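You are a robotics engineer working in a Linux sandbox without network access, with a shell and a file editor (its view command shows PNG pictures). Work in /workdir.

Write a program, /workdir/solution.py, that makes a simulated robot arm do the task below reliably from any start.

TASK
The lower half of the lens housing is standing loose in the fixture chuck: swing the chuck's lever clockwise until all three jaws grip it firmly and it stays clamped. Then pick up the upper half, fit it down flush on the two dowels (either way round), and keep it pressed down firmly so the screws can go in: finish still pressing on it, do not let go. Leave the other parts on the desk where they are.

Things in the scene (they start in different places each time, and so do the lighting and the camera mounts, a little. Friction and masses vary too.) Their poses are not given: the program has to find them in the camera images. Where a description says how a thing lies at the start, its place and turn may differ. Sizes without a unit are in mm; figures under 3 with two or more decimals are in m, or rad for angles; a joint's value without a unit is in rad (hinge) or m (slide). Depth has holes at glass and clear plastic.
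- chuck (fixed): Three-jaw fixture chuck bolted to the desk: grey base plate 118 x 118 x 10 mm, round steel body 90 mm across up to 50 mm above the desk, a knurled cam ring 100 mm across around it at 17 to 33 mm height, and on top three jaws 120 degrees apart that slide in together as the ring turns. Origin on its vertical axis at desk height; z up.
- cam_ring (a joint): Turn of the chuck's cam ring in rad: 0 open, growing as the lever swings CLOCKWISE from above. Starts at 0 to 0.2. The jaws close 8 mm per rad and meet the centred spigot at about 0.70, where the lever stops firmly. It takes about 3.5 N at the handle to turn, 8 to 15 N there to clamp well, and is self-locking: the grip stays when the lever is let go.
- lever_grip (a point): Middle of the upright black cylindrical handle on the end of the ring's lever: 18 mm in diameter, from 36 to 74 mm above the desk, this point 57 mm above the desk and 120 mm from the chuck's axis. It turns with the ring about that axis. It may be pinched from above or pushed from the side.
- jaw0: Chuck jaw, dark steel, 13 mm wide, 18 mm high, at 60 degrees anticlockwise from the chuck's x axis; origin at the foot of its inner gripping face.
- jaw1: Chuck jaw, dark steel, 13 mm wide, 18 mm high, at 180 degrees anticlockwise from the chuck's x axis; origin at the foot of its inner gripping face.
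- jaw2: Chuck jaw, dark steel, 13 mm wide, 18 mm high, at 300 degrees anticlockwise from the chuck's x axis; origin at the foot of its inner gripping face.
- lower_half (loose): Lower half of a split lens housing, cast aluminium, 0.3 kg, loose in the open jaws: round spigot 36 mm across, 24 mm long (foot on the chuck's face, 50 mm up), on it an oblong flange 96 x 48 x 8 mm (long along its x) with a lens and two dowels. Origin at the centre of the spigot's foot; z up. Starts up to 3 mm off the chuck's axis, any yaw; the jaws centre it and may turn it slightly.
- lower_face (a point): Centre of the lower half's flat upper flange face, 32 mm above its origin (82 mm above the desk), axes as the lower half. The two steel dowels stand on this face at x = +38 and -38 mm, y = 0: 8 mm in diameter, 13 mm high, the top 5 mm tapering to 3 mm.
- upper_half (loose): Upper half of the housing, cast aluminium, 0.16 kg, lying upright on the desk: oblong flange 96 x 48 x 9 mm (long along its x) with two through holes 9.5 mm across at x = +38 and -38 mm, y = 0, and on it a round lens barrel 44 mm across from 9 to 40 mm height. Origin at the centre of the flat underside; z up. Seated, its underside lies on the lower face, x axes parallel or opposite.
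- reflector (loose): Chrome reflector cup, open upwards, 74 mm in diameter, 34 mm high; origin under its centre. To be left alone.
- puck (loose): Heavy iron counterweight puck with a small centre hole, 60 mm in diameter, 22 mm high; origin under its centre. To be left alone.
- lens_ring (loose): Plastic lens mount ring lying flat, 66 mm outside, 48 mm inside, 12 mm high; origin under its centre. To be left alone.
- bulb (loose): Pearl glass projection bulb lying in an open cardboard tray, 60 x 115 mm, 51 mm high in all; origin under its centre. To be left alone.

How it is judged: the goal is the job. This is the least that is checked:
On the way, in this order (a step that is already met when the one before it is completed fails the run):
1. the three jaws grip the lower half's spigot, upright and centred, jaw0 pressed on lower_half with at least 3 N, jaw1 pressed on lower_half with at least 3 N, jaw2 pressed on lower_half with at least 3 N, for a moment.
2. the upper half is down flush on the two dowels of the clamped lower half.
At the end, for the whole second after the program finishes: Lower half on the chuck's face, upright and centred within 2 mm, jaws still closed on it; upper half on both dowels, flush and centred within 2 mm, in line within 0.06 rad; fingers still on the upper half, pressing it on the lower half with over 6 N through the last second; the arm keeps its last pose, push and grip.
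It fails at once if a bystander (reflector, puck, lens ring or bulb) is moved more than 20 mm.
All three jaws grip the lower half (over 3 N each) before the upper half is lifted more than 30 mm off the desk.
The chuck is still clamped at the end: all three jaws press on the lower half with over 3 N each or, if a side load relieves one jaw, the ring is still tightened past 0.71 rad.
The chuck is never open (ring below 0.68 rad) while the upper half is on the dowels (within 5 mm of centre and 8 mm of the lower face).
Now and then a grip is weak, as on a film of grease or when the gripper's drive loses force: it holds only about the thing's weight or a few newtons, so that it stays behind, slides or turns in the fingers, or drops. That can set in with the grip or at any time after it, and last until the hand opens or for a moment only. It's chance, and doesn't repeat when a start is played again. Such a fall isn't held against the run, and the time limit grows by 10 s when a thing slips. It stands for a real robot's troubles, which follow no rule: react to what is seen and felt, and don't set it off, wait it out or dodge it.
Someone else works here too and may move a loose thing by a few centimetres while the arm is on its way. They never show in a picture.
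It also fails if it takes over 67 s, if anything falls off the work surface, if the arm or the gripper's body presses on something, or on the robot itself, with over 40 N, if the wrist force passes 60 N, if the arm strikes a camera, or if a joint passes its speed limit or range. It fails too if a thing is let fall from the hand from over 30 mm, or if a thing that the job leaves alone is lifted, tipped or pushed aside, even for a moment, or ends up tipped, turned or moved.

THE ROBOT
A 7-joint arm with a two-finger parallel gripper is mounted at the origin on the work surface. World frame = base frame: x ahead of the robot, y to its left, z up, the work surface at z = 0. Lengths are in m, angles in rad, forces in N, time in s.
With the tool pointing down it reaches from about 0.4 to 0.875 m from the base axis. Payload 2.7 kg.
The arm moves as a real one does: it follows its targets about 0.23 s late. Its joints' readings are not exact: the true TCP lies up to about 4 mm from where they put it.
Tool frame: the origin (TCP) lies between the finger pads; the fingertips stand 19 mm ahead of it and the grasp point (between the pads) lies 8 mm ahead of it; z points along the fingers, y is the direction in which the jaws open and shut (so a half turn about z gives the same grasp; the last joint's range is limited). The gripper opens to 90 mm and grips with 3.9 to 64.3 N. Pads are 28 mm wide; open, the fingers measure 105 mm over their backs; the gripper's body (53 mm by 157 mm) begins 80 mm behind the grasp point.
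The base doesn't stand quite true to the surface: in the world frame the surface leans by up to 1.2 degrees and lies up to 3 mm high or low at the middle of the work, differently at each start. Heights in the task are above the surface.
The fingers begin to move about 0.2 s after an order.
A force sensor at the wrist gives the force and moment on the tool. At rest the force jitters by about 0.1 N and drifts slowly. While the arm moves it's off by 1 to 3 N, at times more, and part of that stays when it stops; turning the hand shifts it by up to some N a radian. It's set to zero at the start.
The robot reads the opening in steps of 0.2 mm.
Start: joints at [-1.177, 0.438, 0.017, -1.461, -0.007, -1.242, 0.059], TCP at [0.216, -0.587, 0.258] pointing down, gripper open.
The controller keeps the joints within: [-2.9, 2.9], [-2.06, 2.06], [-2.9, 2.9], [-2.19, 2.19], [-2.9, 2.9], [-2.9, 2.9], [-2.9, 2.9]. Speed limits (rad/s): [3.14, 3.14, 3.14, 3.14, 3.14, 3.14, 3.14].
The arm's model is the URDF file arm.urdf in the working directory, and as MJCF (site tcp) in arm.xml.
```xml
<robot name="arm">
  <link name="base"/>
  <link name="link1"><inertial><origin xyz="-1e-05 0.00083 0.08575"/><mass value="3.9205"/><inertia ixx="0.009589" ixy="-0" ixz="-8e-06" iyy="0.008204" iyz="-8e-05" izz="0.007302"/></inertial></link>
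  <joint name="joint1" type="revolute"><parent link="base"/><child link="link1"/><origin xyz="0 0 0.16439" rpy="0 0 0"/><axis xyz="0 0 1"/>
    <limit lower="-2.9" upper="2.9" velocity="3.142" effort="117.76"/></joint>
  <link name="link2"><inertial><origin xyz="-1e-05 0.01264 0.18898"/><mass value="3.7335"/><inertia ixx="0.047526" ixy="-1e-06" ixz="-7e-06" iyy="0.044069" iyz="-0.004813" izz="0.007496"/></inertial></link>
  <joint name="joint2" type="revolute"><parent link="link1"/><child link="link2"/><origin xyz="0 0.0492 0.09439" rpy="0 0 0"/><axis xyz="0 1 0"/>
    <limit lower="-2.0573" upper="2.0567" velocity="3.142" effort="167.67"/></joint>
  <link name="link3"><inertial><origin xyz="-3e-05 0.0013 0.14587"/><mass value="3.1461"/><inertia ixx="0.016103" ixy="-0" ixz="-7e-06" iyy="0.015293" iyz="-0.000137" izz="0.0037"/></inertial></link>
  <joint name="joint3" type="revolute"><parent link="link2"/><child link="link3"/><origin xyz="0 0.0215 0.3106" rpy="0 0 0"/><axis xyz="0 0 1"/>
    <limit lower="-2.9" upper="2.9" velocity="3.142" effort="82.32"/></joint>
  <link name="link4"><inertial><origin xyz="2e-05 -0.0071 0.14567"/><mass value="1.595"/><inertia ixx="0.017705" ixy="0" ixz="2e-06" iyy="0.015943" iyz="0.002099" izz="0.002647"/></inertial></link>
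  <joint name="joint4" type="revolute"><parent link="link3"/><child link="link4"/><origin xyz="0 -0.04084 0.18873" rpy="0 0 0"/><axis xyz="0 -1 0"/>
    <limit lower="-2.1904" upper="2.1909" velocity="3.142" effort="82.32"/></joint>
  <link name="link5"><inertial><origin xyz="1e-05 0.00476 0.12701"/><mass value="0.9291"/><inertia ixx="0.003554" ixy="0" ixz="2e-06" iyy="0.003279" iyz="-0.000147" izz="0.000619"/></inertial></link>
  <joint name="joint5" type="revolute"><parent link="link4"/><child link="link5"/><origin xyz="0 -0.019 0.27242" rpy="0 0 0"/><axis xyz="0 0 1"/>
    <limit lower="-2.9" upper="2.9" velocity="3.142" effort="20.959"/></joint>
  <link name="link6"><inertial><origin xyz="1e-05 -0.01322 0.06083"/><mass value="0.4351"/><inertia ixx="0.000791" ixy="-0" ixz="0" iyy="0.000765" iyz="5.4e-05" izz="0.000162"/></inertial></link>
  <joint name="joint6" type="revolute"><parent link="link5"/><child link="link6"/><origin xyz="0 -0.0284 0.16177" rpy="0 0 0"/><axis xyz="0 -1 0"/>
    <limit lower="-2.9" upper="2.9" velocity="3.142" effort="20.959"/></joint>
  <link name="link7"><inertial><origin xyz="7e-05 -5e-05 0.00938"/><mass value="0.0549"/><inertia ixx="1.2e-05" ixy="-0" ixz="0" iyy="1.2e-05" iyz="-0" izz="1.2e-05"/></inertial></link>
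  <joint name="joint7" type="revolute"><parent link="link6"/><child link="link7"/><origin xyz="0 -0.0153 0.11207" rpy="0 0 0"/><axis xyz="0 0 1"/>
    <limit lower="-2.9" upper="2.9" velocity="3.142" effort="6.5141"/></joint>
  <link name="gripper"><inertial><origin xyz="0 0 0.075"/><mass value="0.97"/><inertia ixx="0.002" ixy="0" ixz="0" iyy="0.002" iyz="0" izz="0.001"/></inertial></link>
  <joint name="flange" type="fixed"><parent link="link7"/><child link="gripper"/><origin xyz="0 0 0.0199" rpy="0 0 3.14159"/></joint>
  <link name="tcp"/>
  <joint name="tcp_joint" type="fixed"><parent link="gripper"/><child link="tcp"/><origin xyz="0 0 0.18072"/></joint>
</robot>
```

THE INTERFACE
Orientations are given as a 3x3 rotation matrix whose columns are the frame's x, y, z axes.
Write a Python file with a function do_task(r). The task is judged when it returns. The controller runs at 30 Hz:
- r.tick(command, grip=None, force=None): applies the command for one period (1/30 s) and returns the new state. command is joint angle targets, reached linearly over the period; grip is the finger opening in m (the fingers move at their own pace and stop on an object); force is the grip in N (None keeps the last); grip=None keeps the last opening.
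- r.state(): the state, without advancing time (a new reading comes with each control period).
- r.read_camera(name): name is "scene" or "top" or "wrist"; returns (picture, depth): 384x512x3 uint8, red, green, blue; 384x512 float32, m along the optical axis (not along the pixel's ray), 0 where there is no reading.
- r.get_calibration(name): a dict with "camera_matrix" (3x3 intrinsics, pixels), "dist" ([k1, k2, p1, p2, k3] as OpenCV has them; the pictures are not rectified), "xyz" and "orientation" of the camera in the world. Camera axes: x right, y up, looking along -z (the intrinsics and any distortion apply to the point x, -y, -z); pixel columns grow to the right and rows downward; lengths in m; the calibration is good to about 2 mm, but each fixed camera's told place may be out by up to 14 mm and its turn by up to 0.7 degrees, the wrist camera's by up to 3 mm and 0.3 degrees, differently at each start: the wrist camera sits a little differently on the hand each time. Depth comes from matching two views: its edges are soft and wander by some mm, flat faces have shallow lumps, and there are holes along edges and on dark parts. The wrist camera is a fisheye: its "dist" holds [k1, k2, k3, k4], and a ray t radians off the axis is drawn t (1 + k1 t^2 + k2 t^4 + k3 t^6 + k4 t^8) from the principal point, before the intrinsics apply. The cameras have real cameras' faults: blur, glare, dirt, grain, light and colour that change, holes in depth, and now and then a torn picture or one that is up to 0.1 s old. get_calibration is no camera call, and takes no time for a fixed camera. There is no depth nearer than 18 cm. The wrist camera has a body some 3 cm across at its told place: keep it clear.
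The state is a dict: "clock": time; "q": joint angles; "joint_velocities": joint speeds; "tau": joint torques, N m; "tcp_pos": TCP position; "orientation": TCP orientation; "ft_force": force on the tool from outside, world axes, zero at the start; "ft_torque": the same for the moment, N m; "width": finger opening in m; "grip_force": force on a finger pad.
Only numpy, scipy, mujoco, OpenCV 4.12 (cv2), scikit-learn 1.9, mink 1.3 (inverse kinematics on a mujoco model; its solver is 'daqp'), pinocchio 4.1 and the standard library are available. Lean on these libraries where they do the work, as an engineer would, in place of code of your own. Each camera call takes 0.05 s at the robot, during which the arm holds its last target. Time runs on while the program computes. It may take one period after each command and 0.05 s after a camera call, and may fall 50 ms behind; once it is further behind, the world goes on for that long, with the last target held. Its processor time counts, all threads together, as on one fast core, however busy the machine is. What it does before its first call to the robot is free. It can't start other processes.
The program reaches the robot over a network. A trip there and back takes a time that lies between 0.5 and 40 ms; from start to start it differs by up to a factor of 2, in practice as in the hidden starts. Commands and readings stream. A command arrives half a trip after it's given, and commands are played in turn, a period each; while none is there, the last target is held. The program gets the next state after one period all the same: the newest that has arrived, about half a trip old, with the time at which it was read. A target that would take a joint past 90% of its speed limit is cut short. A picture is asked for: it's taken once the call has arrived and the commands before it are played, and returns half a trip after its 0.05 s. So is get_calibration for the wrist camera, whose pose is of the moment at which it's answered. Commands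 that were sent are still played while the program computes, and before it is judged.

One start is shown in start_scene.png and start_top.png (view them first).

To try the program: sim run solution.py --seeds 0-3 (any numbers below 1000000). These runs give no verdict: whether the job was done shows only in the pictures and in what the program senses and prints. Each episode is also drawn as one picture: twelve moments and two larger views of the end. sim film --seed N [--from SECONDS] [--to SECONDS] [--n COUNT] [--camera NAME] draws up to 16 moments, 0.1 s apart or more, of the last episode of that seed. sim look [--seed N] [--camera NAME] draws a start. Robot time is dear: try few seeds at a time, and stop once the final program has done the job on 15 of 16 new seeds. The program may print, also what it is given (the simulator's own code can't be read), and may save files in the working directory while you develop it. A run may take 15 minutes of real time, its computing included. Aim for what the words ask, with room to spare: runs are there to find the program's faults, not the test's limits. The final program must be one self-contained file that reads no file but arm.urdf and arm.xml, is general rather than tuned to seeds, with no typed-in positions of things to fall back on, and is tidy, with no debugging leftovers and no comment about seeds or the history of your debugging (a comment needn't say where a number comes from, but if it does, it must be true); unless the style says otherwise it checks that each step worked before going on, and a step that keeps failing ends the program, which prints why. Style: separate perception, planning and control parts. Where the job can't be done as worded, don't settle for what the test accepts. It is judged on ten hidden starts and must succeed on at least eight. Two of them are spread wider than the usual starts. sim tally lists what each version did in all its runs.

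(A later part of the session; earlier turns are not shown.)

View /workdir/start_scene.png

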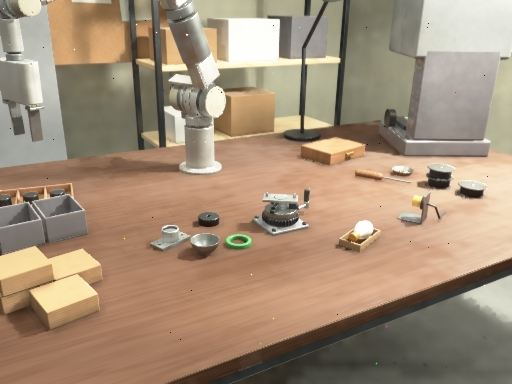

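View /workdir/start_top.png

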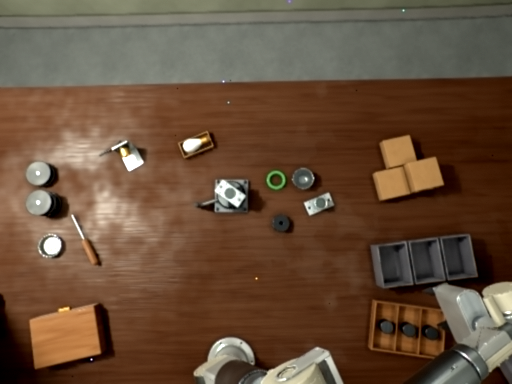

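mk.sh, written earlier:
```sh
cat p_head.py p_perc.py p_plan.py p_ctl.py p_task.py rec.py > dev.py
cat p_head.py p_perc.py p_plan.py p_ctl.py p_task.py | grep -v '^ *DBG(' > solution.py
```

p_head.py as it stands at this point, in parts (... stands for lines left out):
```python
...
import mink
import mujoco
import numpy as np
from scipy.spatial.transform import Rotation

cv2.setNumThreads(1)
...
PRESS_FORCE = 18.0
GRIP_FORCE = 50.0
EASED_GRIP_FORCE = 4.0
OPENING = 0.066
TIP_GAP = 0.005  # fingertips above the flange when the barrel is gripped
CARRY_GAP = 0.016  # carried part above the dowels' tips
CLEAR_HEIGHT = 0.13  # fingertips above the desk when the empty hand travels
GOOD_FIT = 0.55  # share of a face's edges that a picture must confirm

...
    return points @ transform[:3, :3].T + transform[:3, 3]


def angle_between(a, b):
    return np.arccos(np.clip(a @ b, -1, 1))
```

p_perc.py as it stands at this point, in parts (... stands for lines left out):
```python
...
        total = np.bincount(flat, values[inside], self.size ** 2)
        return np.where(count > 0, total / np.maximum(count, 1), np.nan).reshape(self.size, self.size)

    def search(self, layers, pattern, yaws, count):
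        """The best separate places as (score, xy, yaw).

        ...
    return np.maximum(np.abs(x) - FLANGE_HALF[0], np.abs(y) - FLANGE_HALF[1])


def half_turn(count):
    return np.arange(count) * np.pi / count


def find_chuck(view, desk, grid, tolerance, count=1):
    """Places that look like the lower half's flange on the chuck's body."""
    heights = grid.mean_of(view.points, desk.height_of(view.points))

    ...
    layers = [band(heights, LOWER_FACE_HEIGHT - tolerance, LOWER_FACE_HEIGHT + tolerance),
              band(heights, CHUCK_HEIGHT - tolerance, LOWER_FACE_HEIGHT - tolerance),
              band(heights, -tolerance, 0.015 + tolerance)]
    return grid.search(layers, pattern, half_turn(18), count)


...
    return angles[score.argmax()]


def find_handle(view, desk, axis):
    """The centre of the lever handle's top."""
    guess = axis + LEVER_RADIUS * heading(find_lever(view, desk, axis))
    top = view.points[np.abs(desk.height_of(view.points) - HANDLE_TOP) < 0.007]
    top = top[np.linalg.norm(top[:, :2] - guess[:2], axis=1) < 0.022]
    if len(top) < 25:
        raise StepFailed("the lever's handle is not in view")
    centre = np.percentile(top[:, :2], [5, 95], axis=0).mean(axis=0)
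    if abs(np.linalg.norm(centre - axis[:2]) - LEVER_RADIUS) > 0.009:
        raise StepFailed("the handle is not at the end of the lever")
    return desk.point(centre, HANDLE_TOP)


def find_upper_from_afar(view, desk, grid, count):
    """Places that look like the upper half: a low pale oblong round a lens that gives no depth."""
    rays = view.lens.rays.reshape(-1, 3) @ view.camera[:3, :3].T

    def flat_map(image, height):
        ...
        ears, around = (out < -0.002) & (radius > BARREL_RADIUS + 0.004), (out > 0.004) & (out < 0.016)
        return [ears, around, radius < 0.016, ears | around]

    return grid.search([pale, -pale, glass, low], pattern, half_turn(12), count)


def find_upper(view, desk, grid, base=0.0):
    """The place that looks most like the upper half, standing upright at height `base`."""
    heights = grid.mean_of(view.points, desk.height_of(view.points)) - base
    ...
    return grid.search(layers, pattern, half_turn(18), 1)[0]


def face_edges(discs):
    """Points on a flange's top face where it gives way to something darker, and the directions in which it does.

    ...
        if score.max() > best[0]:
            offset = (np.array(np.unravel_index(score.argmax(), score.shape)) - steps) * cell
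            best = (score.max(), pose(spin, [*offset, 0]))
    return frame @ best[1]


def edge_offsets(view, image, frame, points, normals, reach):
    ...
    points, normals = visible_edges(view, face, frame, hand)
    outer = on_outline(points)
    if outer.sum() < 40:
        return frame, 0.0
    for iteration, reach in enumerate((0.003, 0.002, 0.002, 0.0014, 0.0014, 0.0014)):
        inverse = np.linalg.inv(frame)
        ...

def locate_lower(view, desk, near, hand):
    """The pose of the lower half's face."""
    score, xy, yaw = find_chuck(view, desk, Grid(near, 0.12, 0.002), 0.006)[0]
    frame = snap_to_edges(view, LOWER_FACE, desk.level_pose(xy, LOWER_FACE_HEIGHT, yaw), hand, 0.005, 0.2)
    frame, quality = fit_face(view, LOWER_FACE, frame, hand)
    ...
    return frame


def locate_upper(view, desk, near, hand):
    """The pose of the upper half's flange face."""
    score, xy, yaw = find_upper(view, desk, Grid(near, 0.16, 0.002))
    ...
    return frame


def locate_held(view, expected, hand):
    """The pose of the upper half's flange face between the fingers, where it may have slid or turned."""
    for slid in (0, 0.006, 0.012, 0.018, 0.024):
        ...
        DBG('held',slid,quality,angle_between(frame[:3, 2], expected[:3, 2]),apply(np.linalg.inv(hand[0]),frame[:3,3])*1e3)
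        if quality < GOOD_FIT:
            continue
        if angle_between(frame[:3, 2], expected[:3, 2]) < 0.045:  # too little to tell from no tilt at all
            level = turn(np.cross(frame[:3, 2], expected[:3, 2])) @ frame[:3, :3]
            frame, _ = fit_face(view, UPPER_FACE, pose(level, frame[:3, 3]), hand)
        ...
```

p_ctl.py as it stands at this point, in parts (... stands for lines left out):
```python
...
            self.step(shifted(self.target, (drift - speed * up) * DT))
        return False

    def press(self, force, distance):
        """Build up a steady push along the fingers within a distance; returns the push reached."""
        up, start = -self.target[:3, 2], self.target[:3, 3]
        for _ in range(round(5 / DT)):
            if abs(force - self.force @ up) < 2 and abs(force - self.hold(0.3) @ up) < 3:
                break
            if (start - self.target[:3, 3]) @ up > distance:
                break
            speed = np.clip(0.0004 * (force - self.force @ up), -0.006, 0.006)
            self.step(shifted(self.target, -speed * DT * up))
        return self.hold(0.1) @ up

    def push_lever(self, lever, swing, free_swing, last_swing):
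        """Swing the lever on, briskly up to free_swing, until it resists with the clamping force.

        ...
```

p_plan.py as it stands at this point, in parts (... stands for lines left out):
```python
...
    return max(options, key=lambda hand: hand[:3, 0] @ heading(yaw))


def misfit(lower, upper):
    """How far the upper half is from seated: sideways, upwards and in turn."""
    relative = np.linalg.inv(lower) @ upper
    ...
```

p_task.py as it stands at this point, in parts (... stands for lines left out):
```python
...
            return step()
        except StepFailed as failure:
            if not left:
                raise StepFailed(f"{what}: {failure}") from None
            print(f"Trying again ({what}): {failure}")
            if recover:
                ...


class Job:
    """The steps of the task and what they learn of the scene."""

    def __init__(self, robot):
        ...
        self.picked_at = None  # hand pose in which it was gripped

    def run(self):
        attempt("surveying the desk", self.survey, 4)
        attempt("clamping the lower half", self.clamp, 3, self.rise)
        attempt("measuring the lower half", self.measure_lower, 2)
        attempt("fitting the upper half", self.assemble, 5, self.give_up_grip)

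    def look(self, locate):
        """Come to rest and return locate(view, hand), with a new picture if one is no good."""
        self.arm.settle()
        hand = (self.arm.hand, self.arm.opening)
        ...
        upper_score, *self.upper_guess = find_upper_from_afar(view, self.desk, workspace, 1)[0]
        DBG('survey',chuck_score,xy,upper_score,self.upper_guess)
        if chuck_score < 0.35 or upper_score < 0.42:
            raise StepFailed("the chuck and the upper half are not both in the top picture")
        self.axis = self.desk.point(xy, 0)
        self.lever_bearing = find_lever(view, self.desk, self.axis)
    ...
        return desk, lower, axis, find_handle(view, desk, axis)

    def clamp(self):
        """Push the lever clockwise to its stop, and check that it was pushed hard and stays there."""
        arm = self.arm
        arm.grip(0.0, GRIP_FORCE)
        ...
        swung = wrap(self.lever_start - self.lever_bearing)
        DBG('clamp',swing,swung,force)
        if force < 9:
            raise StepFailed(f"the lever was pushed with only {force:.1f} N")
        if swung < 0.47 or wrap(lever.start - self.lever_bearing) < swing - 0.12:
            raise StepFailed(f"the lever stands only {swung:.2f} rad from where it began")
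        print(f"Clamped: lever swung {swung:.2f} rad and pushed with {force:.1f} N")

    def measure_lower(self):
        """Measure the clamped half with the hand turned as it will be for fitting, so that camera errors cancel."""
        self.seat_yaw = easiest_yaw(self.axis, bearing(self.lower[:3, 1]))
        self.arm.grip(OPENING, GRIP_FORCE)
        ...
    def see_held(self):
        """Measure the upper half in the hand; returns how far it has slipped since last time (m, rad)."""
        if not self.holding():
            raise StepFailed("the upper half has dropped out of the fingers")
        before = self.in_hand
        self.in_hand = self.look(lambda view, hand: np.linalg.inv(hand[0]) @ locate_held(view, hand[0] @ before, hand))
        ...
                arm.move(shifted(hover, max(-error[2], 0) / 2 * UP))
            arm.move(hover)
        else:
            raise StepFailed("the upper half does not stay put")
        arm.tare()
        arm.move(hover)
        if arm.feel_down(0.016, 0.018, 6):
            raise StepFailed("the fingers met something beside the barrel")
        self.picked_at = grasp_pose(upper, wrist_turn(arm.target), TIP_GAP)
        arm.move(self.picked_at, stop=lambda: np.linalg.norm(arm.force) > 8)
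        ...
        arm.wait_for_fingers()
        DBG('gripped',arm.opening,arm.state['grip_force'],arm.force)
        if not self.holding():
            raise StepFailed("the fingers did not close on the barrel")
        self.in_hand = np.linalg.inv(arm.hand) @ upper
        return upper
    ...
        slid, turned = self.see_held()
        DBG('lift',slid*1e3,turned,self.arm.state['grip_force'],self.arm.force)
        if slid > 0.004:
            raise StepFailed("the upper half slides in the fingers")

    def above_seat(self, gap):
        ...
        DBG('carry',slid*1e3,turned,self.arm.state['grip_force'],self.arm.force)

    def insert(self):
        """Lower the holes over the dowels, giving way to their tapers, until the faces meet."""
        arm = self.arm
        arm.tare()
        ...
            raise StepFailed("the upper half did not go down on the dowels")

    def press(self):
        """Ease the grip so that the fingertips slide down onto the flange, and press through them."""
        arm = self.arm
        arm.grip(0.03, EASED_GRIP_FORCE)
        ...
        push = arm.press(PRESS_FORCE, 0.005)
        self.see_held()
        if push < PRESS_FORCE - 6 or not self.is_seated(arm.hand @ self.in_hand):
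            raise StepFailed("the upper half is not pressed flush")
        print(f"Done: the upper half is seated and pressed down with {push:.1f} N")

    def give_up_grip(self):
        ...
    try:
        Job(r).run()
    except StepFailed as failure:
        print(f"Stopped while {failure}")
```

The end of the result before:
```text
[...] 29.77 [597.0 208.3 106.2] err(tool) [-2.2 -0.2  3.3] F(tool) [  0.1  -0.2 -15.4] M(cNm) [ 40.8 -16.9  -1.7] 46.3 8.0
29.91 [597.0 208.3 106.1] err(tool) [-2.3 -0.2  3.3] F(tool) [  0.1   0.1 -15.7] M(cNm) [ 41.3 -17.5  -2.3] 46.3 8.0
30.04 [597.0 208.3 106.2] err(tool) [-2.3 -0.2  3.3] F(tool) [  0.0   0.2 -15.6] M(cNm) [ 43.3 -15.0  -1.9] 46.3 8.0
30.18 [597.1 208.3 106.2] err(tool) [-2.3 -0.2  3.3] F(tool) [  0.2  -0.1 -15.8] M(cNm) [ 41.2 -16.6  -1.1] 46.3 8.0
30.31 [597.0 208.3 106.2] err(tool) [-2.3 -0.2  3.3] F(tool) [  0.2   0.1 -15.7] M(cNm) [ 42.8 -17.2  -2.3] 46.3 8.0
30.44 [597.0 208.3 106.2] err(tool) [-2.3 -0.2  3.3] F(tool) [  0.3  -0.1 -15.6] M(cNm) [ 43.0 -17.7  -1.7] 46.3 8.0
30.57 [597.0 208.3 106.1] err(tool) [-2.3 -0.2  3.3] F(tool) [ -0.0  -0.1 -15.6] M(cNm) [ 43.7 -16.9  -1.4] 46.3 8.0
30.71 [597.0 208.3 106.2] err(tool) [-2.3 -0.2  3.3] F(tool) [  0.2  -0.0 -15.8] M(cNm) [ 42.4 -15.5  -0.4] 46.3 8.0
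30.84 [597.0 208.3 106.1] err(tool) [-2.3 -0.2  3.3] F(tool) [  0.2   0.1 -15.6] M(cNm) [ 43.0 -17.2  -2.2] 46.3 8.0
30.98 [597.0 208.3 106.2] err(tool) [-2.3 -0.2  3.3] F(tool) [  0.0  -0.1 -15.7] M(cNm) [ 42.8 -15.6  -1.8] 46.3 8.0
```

```bash
cd /workdir; python - <<'E'
def sub(s,a,b):
    assert s.count(a)==1,(a,s.count(a)); return s.replace(a,b)
def cut(s,a,b,new):
    i=s.index(a); j=s.index(b,i); return s[:i]+new+s[j:]
s=open('p_head.py').read()
s=sub(s,"from scipy.spatial.transform","from scipy.spatial import cKDTree\nfrom scipy.spatial.transform")
s=sub(s,"CLEAR_HEIGHT = 0.13","CLEAR_HEIGHT = 0.16")
s=sub(s,"def angle_between",'''def tipped_to(frame, direction):
    """The frame tipped about its origin until its z axis points in a direction."""
    rotation, _ = Rotation.align_vectors(direction, frame[:3, 2])
    return pose(rotation.as_matrix() @ frame[:3, :3], frame[:3, 3])


def angle_between''')
open('p_head.py','w').write(s)

s=open('p_perc.py').read()
s=cut(s,'def find_handle','def find_upper_from_afar','''def find_handle(view, desk, axis):
    """The centre of the handle's top or, if that gives no depth, the place to which the lever's bar points."""
    along = heading(find_lever(view, desk, axis))
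    end = axis + LEVER_RADIUS * along
    offset, height = view.points[:, :2] - end[:2], desk.height_of(view.points)
    top = view.points[(np.abs(height - HANDLE_TOP) < 0.007) & (np.hypot(*offset.T) < 0.02)]
    if len(top) > 50:
        return desk.point(np.percentile(top, [5, 95], axis=0).mean(axis=0), HANDLE_TOP)
    bar = ((np.abs(offset @ along[:2] + 0.03) < 0.02) & (np.abs(offset @ [-along[1], along[0]]) < 0.006)
           & (height > 0.014) & (height < 0.04))
    if bar.sum() < 100:
        raise StepFailed("the lever is not in view")
    return desk.point(end, HANDLE_TOP)


''')
s=sub(s,"def find_upper_from_afar(view, desk, grid, count):\n    \"\"\"Places that look like the upper half","def find_upper_from_afar(view, desk, grid):\n    \"\"\"The place that looks most like the upper half")
s=sub(s,"half_turn(12), count)","12)")
s=sub(s,"def find_chuck(view, desk, grid, tolerance, count=1):\n    \"\"\"Places that look like","def find_chuck(view, desk, grid, tolerance):\n    \"\"\"The place that looks most like")
s=sub(s,"half_turn(18), count)","18)")
s=cut(s,"def half_turn","def find_chuck","")
s=cut(s,"    def search(","def band",'''    def search(self, layers, pattern, turns):
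        """The best match of a pattern, tried at `turns` yaws over a half turn, as (score, xy, yaw).

        Each layer is a map of evidence from -1 to 1. pattern(x, y) gives, per layer, the region of
        the thing's own frame in which that evidence is expected. The score is the mean over regions.
        """
        reach = int(0.075 / self.cell)
        x, y = np.mgrid[-reach:reach + 1, -reach:reach + 1] * self.cell
        yaws = np.arange(turns) * np.pi / turns
        scores = np.zeros((turns, self.size, self.size), np.float32)
        for score, yaw in zip(scores, yaws):
            c, s = np.cos(yaw), np.sin(yaw)
            for layer, region in zip(layers, pattern(c * x + s * y, c * y - s * x)):
                kernel = np.float32(region / (region.sum() * len(layers)))
                score += cv2.filter2D(np.float32(layer), -1, kernel, borderType=cv2.BORDER_CONSTANT)
        best, i, j = np.unravel_index(scores.argmax(), scores.shape)
        return scores.max(), self.corner + self.cell * np.array([i, j]), yaws[best]


''')
s=cut(s,"def find_upper(view","def face_edges",'''def find_upper(view, plane, half_size):
    """The score and pose of what looks most like the upper half, with its flange face in a frame's xy plane."""
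    grid = Grid([0, 0], half_size, 0.002)
    local = apply(np.linalg.inv(plane), view.points)
    heights = grid.mean_of(local, local[:, 2])

    def pattern(x, y):
        radius, out = np.hypot(x, y), outside_flange(x, y)
        return [(out < 0) & (radius > BARREL_RADIUS + 0.003), np.abs(radius - BARREL_RADIUS + 0.001) < 0.0025,
                (out > 0.002) & (out < 0.010)]

    layers = [band(heights, -0.004, 0.005), band(heights, 0.009, BARREL_HEIGHT + 0.006), band(heights, -1, -0.004)]
    score, xy, yaw = grid.search(layers, pattern, 18)
    return score, plane @ pose(turn(yaw * UP), [*xy, 0])


def flat_patches(view, desk, near, radius, count):
    """Frames on the largest flat, upward-facing patches that stand above the desk near a place."""
    height = desk.height_of(view.points)
    points = view.points[(height > 0.005) & (height < 0.14)
                         & (np.linalg.norm(view.points[:, :2] - near, axis=1) < radius)][::2]
    if len(points) < 100:
        return

    def plane_through(patch):
        spread, axes = np.linalg.eigh(np.cov(patch.T))
        return patch.mean(axis=0), axes[:, 0] * np.sign(axes[2, 0]), np.sqrt(abs(spread[0]))

    tree, patches = cKDTree(points), []
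    for neighbours in tree.query(points[::len(points) // 200 + 1], k=60)[1]:
        centre, normal, roughness = plane_through(points[neighbours])
        if roughness > 0.001 or normal[2] < 0.7:
            continue
        nearby = np.array(tree.query_ball_point(centre, 0.08))
        for _ in range(3):
            members = nearby[np.abs((points[nearby] - centre) @ normal) < 0.0015]
            centre, normal, _ = plane_through(points[members])
        patches.append((members, centre, normal))
    free = np.ones(len(points), bool)
    for _ in range(count if patches else 0):
        members, centre, normal = max(patches, key=lambda patch: free[patch[0]].sum())
        if free[members].sum() < 100:
            return
        free[members] = False
        yield tipped_to(pose(np.eye(3), centre), normal)


''')
s=sub(s,"0.12, 0.002), 0.006)[0]","0.12, 0.002), 0.006)")
s=cut(s,"def locate_upper","def locate_held",'''def locate_upper(view, desk, expected, hand):
    """The pose of the upper half's flange face: as high as expected, else flat on the desk, else wherever it fell."""
    def searches():
        yield expected, 0.10, 0.002
        yield desk.level_pose(expected[:2, 3], UPPER_THICKNESS, 0), 0.20, 0.002
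        for patch in flat_patches(view, desk, expected[:2, 3], 0.20, 10):
            yield patch, 0.07, 0.03

    for plane, half_size, tilt_doubt in searches():
        score, frame = find_upper(view, plane, half_size)
        if score > 0.38:
            frame = snap_to_edges(view, UPPER_FACE, frame, hand, 0.005, 0.2)
            frame, quality = fit_face(view, UPPER_FACE, frame, hand, tilt_doubt)
            DBG('upper',half_size,score,quality,frame[:3,3]*1e3,desk.height_of(frame[:3,3])*1e3,angle_between(frame[:3,2],desk.normal))
            if quality > GOOD_FIT:
                return frame
    raise StepFailed("the upper half is not seen lying face up")


''')
s=cut(s,"        if angle_between(frame[:3, 2], expected[:3, 2]) < 0.045","        return frame\n    raise",'''        if angle_between(frame[:3, 2], expected[:3, 2]) < 0.09:  # too little to tell from no tilt at all
            frame, _ = fit_face(view, UPPER_FACE, tipped_to(frame, expected[:3, 2]), hand)
''')
open('p_perc.py','w').write(s)

s=open('p_ctl.py').read()
s=cut(s,"    def press(","    def push_lever",'''    def press(self, force, distance):
        """Advance along the fingers, by no more than a distance, until they push steadily with a force.

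        It never backs off: the push would then be kept by the joints' friction alone.
        """
        up, start = -self.target[:3, 2], self.target[:3, 3]
        while (start - self.target[:3, 3]) @ up < distance:
            shortfall = force - self.force @ up
            if shortfall < 2 and force - self.hold(0.3) @ up < 3:
                break
            self.step(shifted(self.target, -np.clip(0.0004 * shortfall, 0.001, 0.007) * DT * up))

''')
open('p_ctl.py','w').write(s)

s=open('p_plan.py').read()
s=sub(s,"def misfit",'''def levelled(hand, in_hand, normal):
    """The hand turned about the TCP until the part it holds lies square to a normal."""
    return pose((tipped_to(hand @ in_hand, normal) @ np.linalg.inv(in_hand))[:3, :3], hand[:3, 3])


def misfit''')
open('p_plan.py','w').write(s)
E
cat > p_task.py <<'E'
# ---------------------------------------------------------------- the task

def attempt(what, step, tries, recover=None):
    """Run step(number of failures so far) until it works; give up with the last reason if it keeps failing."""
    for failures in range(tries):
        try:
            return step(failures)
        except StepFailed as failure:
            if failures == tries - 1:
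                raise StepFailed(f"{what}: {failure}") from None
            print(f"Trying again at {what}: {failure}")
            if recover:
                recover()


class Job:
    """The steps of the task and what they learn of the scene."""

    def __init__(self, robot):
        self.cameras, self.arm = Cameras(robot), Arm(robot)
        self.desk = None
        self.axis = None  # foot of the chuck's axis
        self.lever_start = self.lever_bearing = None
        self.lower = None  # pose of the lower half's face
        self.seat_yaw = None  # the hand's yaw over the chuck
        self.upper = None  # pose in which the upper half's face is thought to lie when it is not held
        self.in_hand = None  # its pose in the hand while it is held
        self.picked_at = None  # hand pose in which it was gripped
        self.seated = False

    def run(self):
        attempt("surveying the desk", self.survey, 4)
        attempt("clamping the lower half", self.clamp, 3, self.rise)
        attempt("measuring the lower half", self.measure_lower, 3)
        attempt("fitting the upper half", self.assemble, 5, self.start_over)

    def look(self, locate):
        """Come to rest and return locate(view, hand), with a new picture if one is no good."""
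        self.arm.settle()
        hand = (self.arm.hand, self.arm.opening)
        try:
            return locate(self.cameras.wrist(hand[0]), hand)
        except StepFailed:
            return locate(self.cameras.wrist(hand[0]), hand)

    def rise(self, stop=None):
        """Lift the hand straight up, clear of everything."""
        lift = CLEAR_HEIGHT + TIP - self.desk.height_of(self.arm.target[:3, 3])
        if lift > 0.005:
            self.arm.move(shifted(self.arm.target, lift * self.desk.normal), stop)

    def survey(self, _failures):
        """Find the chuck, its lever and the upper half roughly, from the top camera."""
        view = self.cameras.top()
        self.desk = Desk(view)
        workspace = Grid([0.5, 0.0], 0.6, 0.005)
        chuck_score, chuck_xy, _ = find_chuck(view, self.desk, workspace, 0.012)
        upper_score, upper_xy, upper_yaw = find_upper_from_afar(view, self.desk, workspace)
        DBG('survey',chuck_score,chuck_xy,upper_score,upper_xy)
        if chuck_score < 0.3 or upper_score < 0.38:
            raise StepFailed("the chuck and the upper half are not both in the top picture")
        self.axis = self.desk.point(chuck_xy, 0)
        self.lever_bearing = find_lever(view, self.desk, self.axis)
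        self.upper = self.desk.level_pose(upper_xy, UPPER_THICKNESS, upper_yaw)

    # Clamping

    def see_chuck(self, view, hand):
        desk = Desk(view)
        lower = locate_lower(view, desk, self.axis, hand)
        axis = desk.point(lower[:3, 3], 0)
        return desk, lower, axis, find_handle(view, desk, axis)

    def clamp(self, failures):
        """Push the lever clockwise to its stop, and check that it was pushed hard and stays there."""
        arm = self.arm
        arm.grip(0.0, GRIP_FORCE)
        middle = self.axis + LEVER_RADIUS / 2 * heading(self.lever_bearing)
        yaw = easiest_yaw(middle, self.lever_bearing - 0.3 + failures) + 0.3
        arm.move(viewpoint(self.desk, middle, 0.19 + 0.03 * failures, yaw, 0.07))
        self.desk, self.lower, self.axis, handle = self.look(self.see_chuck)
        lever = LeverSwing(self.desk, self.axis, handle)
        self.lever_bearing = lever.start
        if self.lever_start is None:
            self.lever_start = lever.start
        swung = wrap(self.lever_start - lever.start)

        behind = -0.12
        arm.move(lever.hand(behind, HANDLE_TOP + 0.03))
        arm.move(lever.hand(behind))
        arm.settle()
        arm.tare()
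        swing = arm.push_lever(lever, behind, 0.42 - swung, 0.95 - swung)
        # The push is measured against the reading after backing off, which takes out the sensor's drift.
        pushing = arm.hold(0.13)
        arm.follow(lambda u: lever.hand(swing - 0.16 * u), 0.5)
        arm.hold(0.3)
        force = (pushing - arm.hold(0.13)) @ lever.backwards(swing)
        arm.move(lever.hand(swing - 0.16, 0.17))

        handle = self.look(lambda view, _: find_handle(view, Desk(view), self.axis))
        self.lever_bearing = bearing(handle - self.axis)
        swung = wrap(self.lever_start - self.lever_bearing)
        DBG('clamp',swing,swung,force)
        if force < 9:
            raise StepFailed(f"the lever was pushed with only {force:.1f} N")
        if swung < 0.38 or wrap(lever.start - self.lever_bearing) < swing - 0.17:
            raise StepFailed(f"the lever stands only {swung:.2f} rad from where it began")
        print(f"Clamped: lever swung {swung:.2f} rad and pushed with {force:.1f} N")
        arm.grip(OPENING, GRIP_FORCE)

    def measure_lower(self, failures):
        """Measure the clamped half with the hand turned as it will be for fitting, so that camera errors cancel."""
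        self.seat_yaw = easiest_yaw(self.axis, bearing(self.lower[:3, 1]))
        self.arm.move(viewpoint(self.desk, self.axis, 0.14 + 0.03 * failures, self.seat_yaw, 0.05 + 0.02 * failures))
        self.lower = self.look(lambda view, hand: locate_lower(view, Desk(view), self.axis, hand))

    # Fitting

    def assemble(self, failures):
        self.home_in(failures)
        self.grip_barrel()
        if not self.seated:
            self.lift()
            self.carry()
            self.insert()
        if not self.seated:
            print("Trying again at the dowels: the upper half did not go down")
            self.arm.move(self.above_seat(CARRY_GAP))
            self.measure_lower(1)
            self.carry()
            self.insert()
        if not self.seated:
            raise StepFailed("the upper half does not go down on the dowels")
        self.press()

    def check_seat(self, upper):
        sideways, upwards, twist = misfit(self.lower, upper)
        DBG('misfit',sideways*1e3,upwards*1e3,twist)
        self.seated = sideways < 0.005 and abs(upwards) < 0.0028 and twist < 0.05

    def lost(self):
        return not -0.004 < self.arm.opening - 2 * BARREL_RADIUS < 0.009

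    def weak(self):
        return self.arm.state["grip_force"] < GRIP_FORCE / 3

    def see_held(self):
        """Measure the upper half in the hand; returns how far it has slid out since last time."""
        if self.lost():
            raise StepFailed("the upper half has dropped out of the fingers")
        before = self.in_hand
        self.in_hand = self.look(lambda view, hand: np.linalg.inv(hand[0]) @ locate_held(view, hand[0] @ before, hand))
        return self.in_hand[2, 3] - before[2, 3]

    def home_in(self, failures):
        """Bring the open fingers over the upper half, looking again until it is right under them."""
        arm = self.arm
        xy, seat_turn = self.upper[:2, 3], wrap(self.seat_yaw - bearing(self.axis))
        yaw = easiest_yaw(xy, bearing(self.upper[:3, 1]) + max(failures - 1, 0), seat_turn)
        height, ahead = (0.20, 0.06) if failures else (0.15, 0.02)
        arm.move(viewpoint(self.desk, xy, height, yaw, ahead))
        for _ in range(5):
            self.upper = self.look(lambda view, hand: locate_upper(view, Desk(view), self.upper, hand))
            if angle_between(self.upper[:3, 2], self.desk.normal) > 0.65:
                raise StepFailed("the upper half leans too steeply to be gripped")
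            self.check_seat(self.upper)
            preferred_turn = seat_turn if self.seated else wrist_turn(arm.target)
            hover = grasp_pose(self.upper, preferred_turn, BARREL_HEIGHT + 0.010)
            error = hover[:3, 3] - arm.target[:3, 3]
            if np.linalg.norm(error) < 0.004 and angle_between(hover[:3, 0], arm.target[:3, 0]) < 0.1:
                arm.tare()
                arm.move(hover)
                return
            if np.hypot(*error[:2]) > 0.012:
                arm.move(shifted(hover, max(-error[2], 0) * 0.6 * UP))
            arm.move(hover)
        raise StepFailed("the upper half does not stay put")

    def grip_barrel(self):
        arm = self.arm
        self.picked_at = grasp_pose(self.upper, wrist_turn(arm.target), TIP_GAP)
        if arm.feel_down(0.016, 0.018, 6):
            raise StepFailed("the fingers met something beside the barrel")
        arm.move(self.picked_at, stop=lambda: np.linalg.norm(arm.force) > 8)
        arm.hold(0.1)
        arm.grip(SQUEEZE, GRIP_FORCE)
        arm.wait_for_fingers()
        DBG('gripped',arm.opening,arm.state['grip_force'],arm.force)
        if self.lost():
            raise StepFailed("the fingers did not close on the barrel")
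        self.in_hand = np.linalg.inv(arm.hand) @ self.upper

    def lift(self):
        """Lift the upper half a little, see that it comes along, and raise it to carrying height."""
        arm = self.arm
        if not self.weak():
            arm.move(shifted(arm.target, 0.014 * self.desk.normal))
        slid = self.see_held()
        DBG('lift',slid*1e3,arm.state['grip_force'],arm.force)
        if slid > 0.004:
            raise StepFailed("the upper half slides in the fingers")
        climb = self.desk.height_of(self.above_seat(CARRY_GAP)[:3, 3]) - self.desk.height_of(arm.target[:3, 3])
        level = levelled(arm.target, self.in_hand, self.desk.normal)
        arm.move(shifted(level, max(climb, 0) * self.desk.normal), stop=self.weak)
        if self.weak():
            raise StepFailed("the grip on the upper half is too weak to carry it")

    def above_seat(self, gap):
        return shifted(seat_pose(self.lower, self.in_hand, self.seat_yaw), (DOWEL_HEIGHT + gap) * self.lower[:3, 2])

    def carry(self):
        self.arm.move(self.above_seat(CARRY_GAP), stop=self.lost)
        slid=self.see_held()
        DBG('carry',slid*1e3,self.arm.state['grip_force'],self.arm.force)

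    def insert(self):
        """Lower the holes over the dowels, giving way to their tapers, until the faces meet."""
        arm = self.arm
        arm.tare()
        arm.move(self.above_seat(0.003))
        arm.feel_down(DOWEL_HEIGHT + 0.016, 0.010, 6, give=0.0005)
        DBG('insert',arm.force)
        self.see_held()
        self.check_seat(arm.hand @ self.in_hand)

    def press(self):
        """Ease the grip so that the fingertips slide down onto the flange, and press through them."""
        arm = self.arm
        arm.grip(SQUEEZE, EASED_GRIP_FORCE)
        arm.hold(0.3)
        arm.press(PRESS_FORCE, BARREL_HEIGHT + 0.006)
        arm.grip(SQUEEZE, GRIP_FORCE / 2)
        arm.hold(0.3)
        self.see_held()
        self.check_seat(arm.hand @ self.in_hand)
        arm.press(PRESS_FORCE, 0.008)
        push = arm.hold(0.3) @ self.lower[:3, 2]
        if not self.seated or push < PRESS_FORCE - 6:
            raise StepFailed("the upper half is not pressed flush")
        print(f"Done: the upper half is seated and pressed down with {push:.1f} N")

    def put_back(self):
        """Set the held upper half down where it was picked up."""
        arm = self.arm
        if np.linalg.norm((arm.target - self.picked_at)[:2, 3]) > 0.02:
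            self.rise(stop=self.lost)
            arm.move(shifted(self.picked_at, (arm.target - self.picked_at)[2, 3] * UP), stop=self.lost)
        if (arm.target - self.picked_at)[2, 3] > 0.03:
            arm.move(shifted(self.picked_at, 0.03 * UP), stop=self.lost)
        if not self.lost():
            arm.settle()
            arm.tare()
            arm.feel_down(0.045, 0.016, 5)

    def start_over(self):
        """Leave the upper half resting on something, note where to look for it, and get the open hand clear."""
        arm = self.arm
        if self.in_hand is not None:
            if not self.seated and not self.lost():
                self.put_back()
            self.upper = self.desk.level_pose(arm.hand[:2, 3], UPPER_THICKNESS, bearing(arm.hand[:3, 1]))
        self.in_hand, self.seated = None, False
        arm.grip(OPENING, GRIP_FORCE)
        arm.wait_for_fingers()
        self.rise()


def do_task(r):
    try:
        Job(r).run()
    except StepFailed as failure:
        print(f"Stopped while {failure}")
E
sed -i 's/^OPENING = 0.066/OPENING = 0.066\nSQUEEZE = 0.030  # opening ordered for a grip on the barrel/' p_head.py
sed -i 's/| grep -v/| sed "s\/slid=self.see_held\/self.see_held\/" | grep -v/' mk.sh
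cat > inj.py <<'E'

_inner3=do_task
def do_task(r):
    """test harness only: spoils the first grip once, at a chosen point"""
    import os
    mode=open('mode.txt').read().split()
    job={}
    _init=Job.__init__
    def init(s,rr): _init(s,rr); job['j']=s
    Job.__init__=init
    st={'on':False,'done':False}
    class R:
        state=staticmethod(r.state); get_calibration=staticmethod(r.get_calibration); read_camera=staticmethod(r.read_camera)
        def tick(s,q,**k):
            j=job.get('j')
            if j and j.in_hand is not None and not st['done'] and not st['on']:
                p=j.arm.hand[:3,3]; d=np.linalg.norm((p-j.axis)[:2]); h=j.desk.height_of(p)
                if (mode[0]=='h' and h>float(mode[1])) or (mode[0]=='d' and h>.1 and d<float(mode[1])):
                    st['on']=True; st['n']=0; print('INJECT',r.state()['clock']); k=dict(grip=.05,force=4)
            elif st['on']:
                st['n']+=1
                if st['n']==9: st['on']=False; st['done']=True; k=k or dict(grip=.03,force=50)
            return r.tick(q,**k)
    _inner3(R())
E
sh mk.sh; cat dev.py inj.py > droptest.py; echo d 0.004 > mode.txt; sim run droptest.py --seeds 14 > o.txt;  echo h 0.06 > mode.txt; sim run droptest.py --seeds 15 >> o.txt; echo d 0.2 > mode.txt; sim run droptest.py --seeds 16,17 >> o.txt; grep -v 'survey\|printed\|lamp\|lower' o.txt | cut -c1-220
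```

```text
seed 14: stopped at 25.12 s: the force at the wrist passed 60 N (25.12 s, 1.12 s of it while the program computed)
  peaks (forces smoothed over 0.04 s; joint_speed as a share of its limit): {'wrist_N': 60.43, 'joint_speed': 0.65}
    [16.0] upper 0.1 0.78 1.0 [ 387.74  -232.621    5.621] 9.565 0.003
    [16.0] misfit 225.047 -81.359 1.201
    [18.0] upper 0.1 0.539 1.0 [ 387.897 -231.74     5.345] 9.448 0.002
    [18.0] misfit 224.227 -81.628 1.2
    [20.3] gripped 0.043 50.001 [-0.442 -0.592  2.608]
    [21.5] held 0 1.0 0.017 [ 0.218 -0.52  24.489]
    [21.5] lift 0.003 49.995 [-0.151 -0.091 -1.794]
    INJECT 23.775
    [24.4] held 0 0.696 0.061 [ 8.264  3.655 21.898]
    [24.5] carry -1.526 0.0 [ 0.22   0.022 -0.199]
    [24.9] insert [-3.15  -1.775 23.352]
    Trying again at fitting the upper half: the upper half has dropped out of the fingers
seed 14 drawn, picture: /workdir/pics/film_31_14.png
1 run
seed 15: ran (43.5 s, 1.44 s of it while the program computed)
  peaks (forces smoothed over 0.04 s; joint_speed as a share of its limit): {'wrist_N': 25.12, 'joint_speed': 0.69}
    [17.2] upper 0.2 0.749 1.0 [ 558.066 -106.837    4.824] 9.168 0.001
    [17.2] misfit 135.013 -81.045 0.797
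    [19.1] upper 0.1 0.538 0.943 [ 557.468 -106.706    4.447] 9.185 0.0
    [19.1] misfit 135.049 -81.422 0.798
    [21.3] gripped 0.043 50.003 [-0.208 -0.118  1.224]
    [22.4] held 0 0.866 0.014 [-1.018 -4.04  24.834]
    [22.5] lift 0.286 49.997 [-0.094  0.006 -1.257]
    INJECT 22.9167
    Trying again at fitting the upper half: the grip on the upper half is too weak to carry it
    [27.8] upper 0.1 0.809 0.991 [ 584.098 -119.101    5.153] 9.401 0.008
    [27.8] misfit 142.855 -80.594 0.805
    [30.1] upper 0.1 0.564 0.942 [ 583.375 -118.679    4.111] 9.047 0.008
    [30.1] misfit 142.497 -81.64 0.806
    [32.3] gripped 0.043 50.004 [-0.142  0.266  1.291]
    [33.4] held 0 0.921 0.004 [-0.905 -4.021 24.604]
    [33.5] lift 0.21 49.996 [ 0.009 -0.142 -1.741]
    [36.0] held 0 1.0 0.008 [-0.843 -4.33  24.383]
    [36.0] carry -0.047 49.997 [-0.254  0.396 -1.536]
    [38.2] insert [-0.73   0.17   7.182]
    [38.7] held 0 0.986 0.004 [-0.733 -4.285 24.273]
    [38.8] misfit 0.686 0.501 0.0
    [41.5] held 0 0.791 0.063 [ 4.292 -2.737 19.312]
    [41.6] misfit 4.634 0.341 0.001
    Done: the upper half is seated and pressed down with 17.2 N
    d/r_22631_26663.pkl
seed 15 drawn, picture: /workdir/pics/film_32_15.png
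1 run
seed 16: stopped at 25.92 s: the force at the wrist passed 60 N (25.92 s, 0.94 s of it while the program computed)
  peaks (forces smoothed over 0.04 s; joint_speed as a share of its limit): {'wrist_N': 61.13, 'joint_speed': 0.55}; upsets: ['upper_half was moved 20 mm at 1.6 s']
    [16.7] upper 0.2 0.839 1.0 [ 582.47  -402.229   10.681] 9.504 0.003
    [16.7] misfit 503.884 -84.557 0.518
    [18.8] upper 0.1 0.568 0.971 [ 582.903 -401.871   10.906] 9.338 0.003
    [18.8] misfit 503.64 -84.324 0.517
    [21.1] gripped 0.043 50.002 [-0.183  0.23   0.755]
    [22.3] held 0 1.0 0.009 [ 0.319 -1.796 24.564]
    [22.4] lift 0.041 24.651 [ 0.157  0.02  -1.647]
    INJECT 24.225
    [25.4] held 0 0.63 0.063 [ 7.176  2.879 22.255]
    [25.4] carry -4.577 8.809 [ 1.562 -1.677 18.256]
    [25.9] insert [-1.949 -2.933 32.357]
    Trying again at fitting the upper half: the upper half has dropped out of the fingers
seed 17: ran (46.61 s, 6.64 s of it while the program computed)
  peaks (forces smoothed over 0.04 s; joint_speed as a share of its limit): {'wrist_N': 26.61, 'joint_speed': 0.68}
    [17.1] upper 0.1 0.753 1.0 [ 559.131 -271.247    4.29 ] 9.821 0.002
    [17.1] misfit 259.343 -83.196 1.446
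    [19.0] upper 0.1 0.555 1.0 [ 559.216 -270.675    4.428] 9.755 0.003
    [19.0] misfit 258.842 -83.063 1.447
    [21.3] gripped 0.043 50.0 [-0.047 -0.368  0.835]
    [22.5] held 0 1.0 0.008 [ 0.751 -1.511 24.172]
    [22.5] lift -0.13 50.0 [-0.211 -0.072 -1.775]
    INJECT 23.9083
    [25.4] held 0 0.614 0.005 [ 8.652  3.433 25.212]
    [25.4] carry 0.694 0.0 [-0.113 -0.297  0.077]
    [28.7] insert [0.298 0.373 0.091]
    Trying again at fitting the upper half: the upper half has dropped out of the fingers
    Trying again at fitting the upper half: the upper half is not seen lying face up
    Trying again at fitting the upper half: the upper half is not seen lying face up
    Trying again at fitting the upper half: the upper half is not seen lying face up
    Stopped while fitting the upper half: the upper half is not seen lying face up
    d/r_22733_28175.pkl
seed 16 drawn, picture: /workdir/pics/film_34_16.png
seed 17 drawn, picture: /workdir/pics/film_34_17.png
2 run
```

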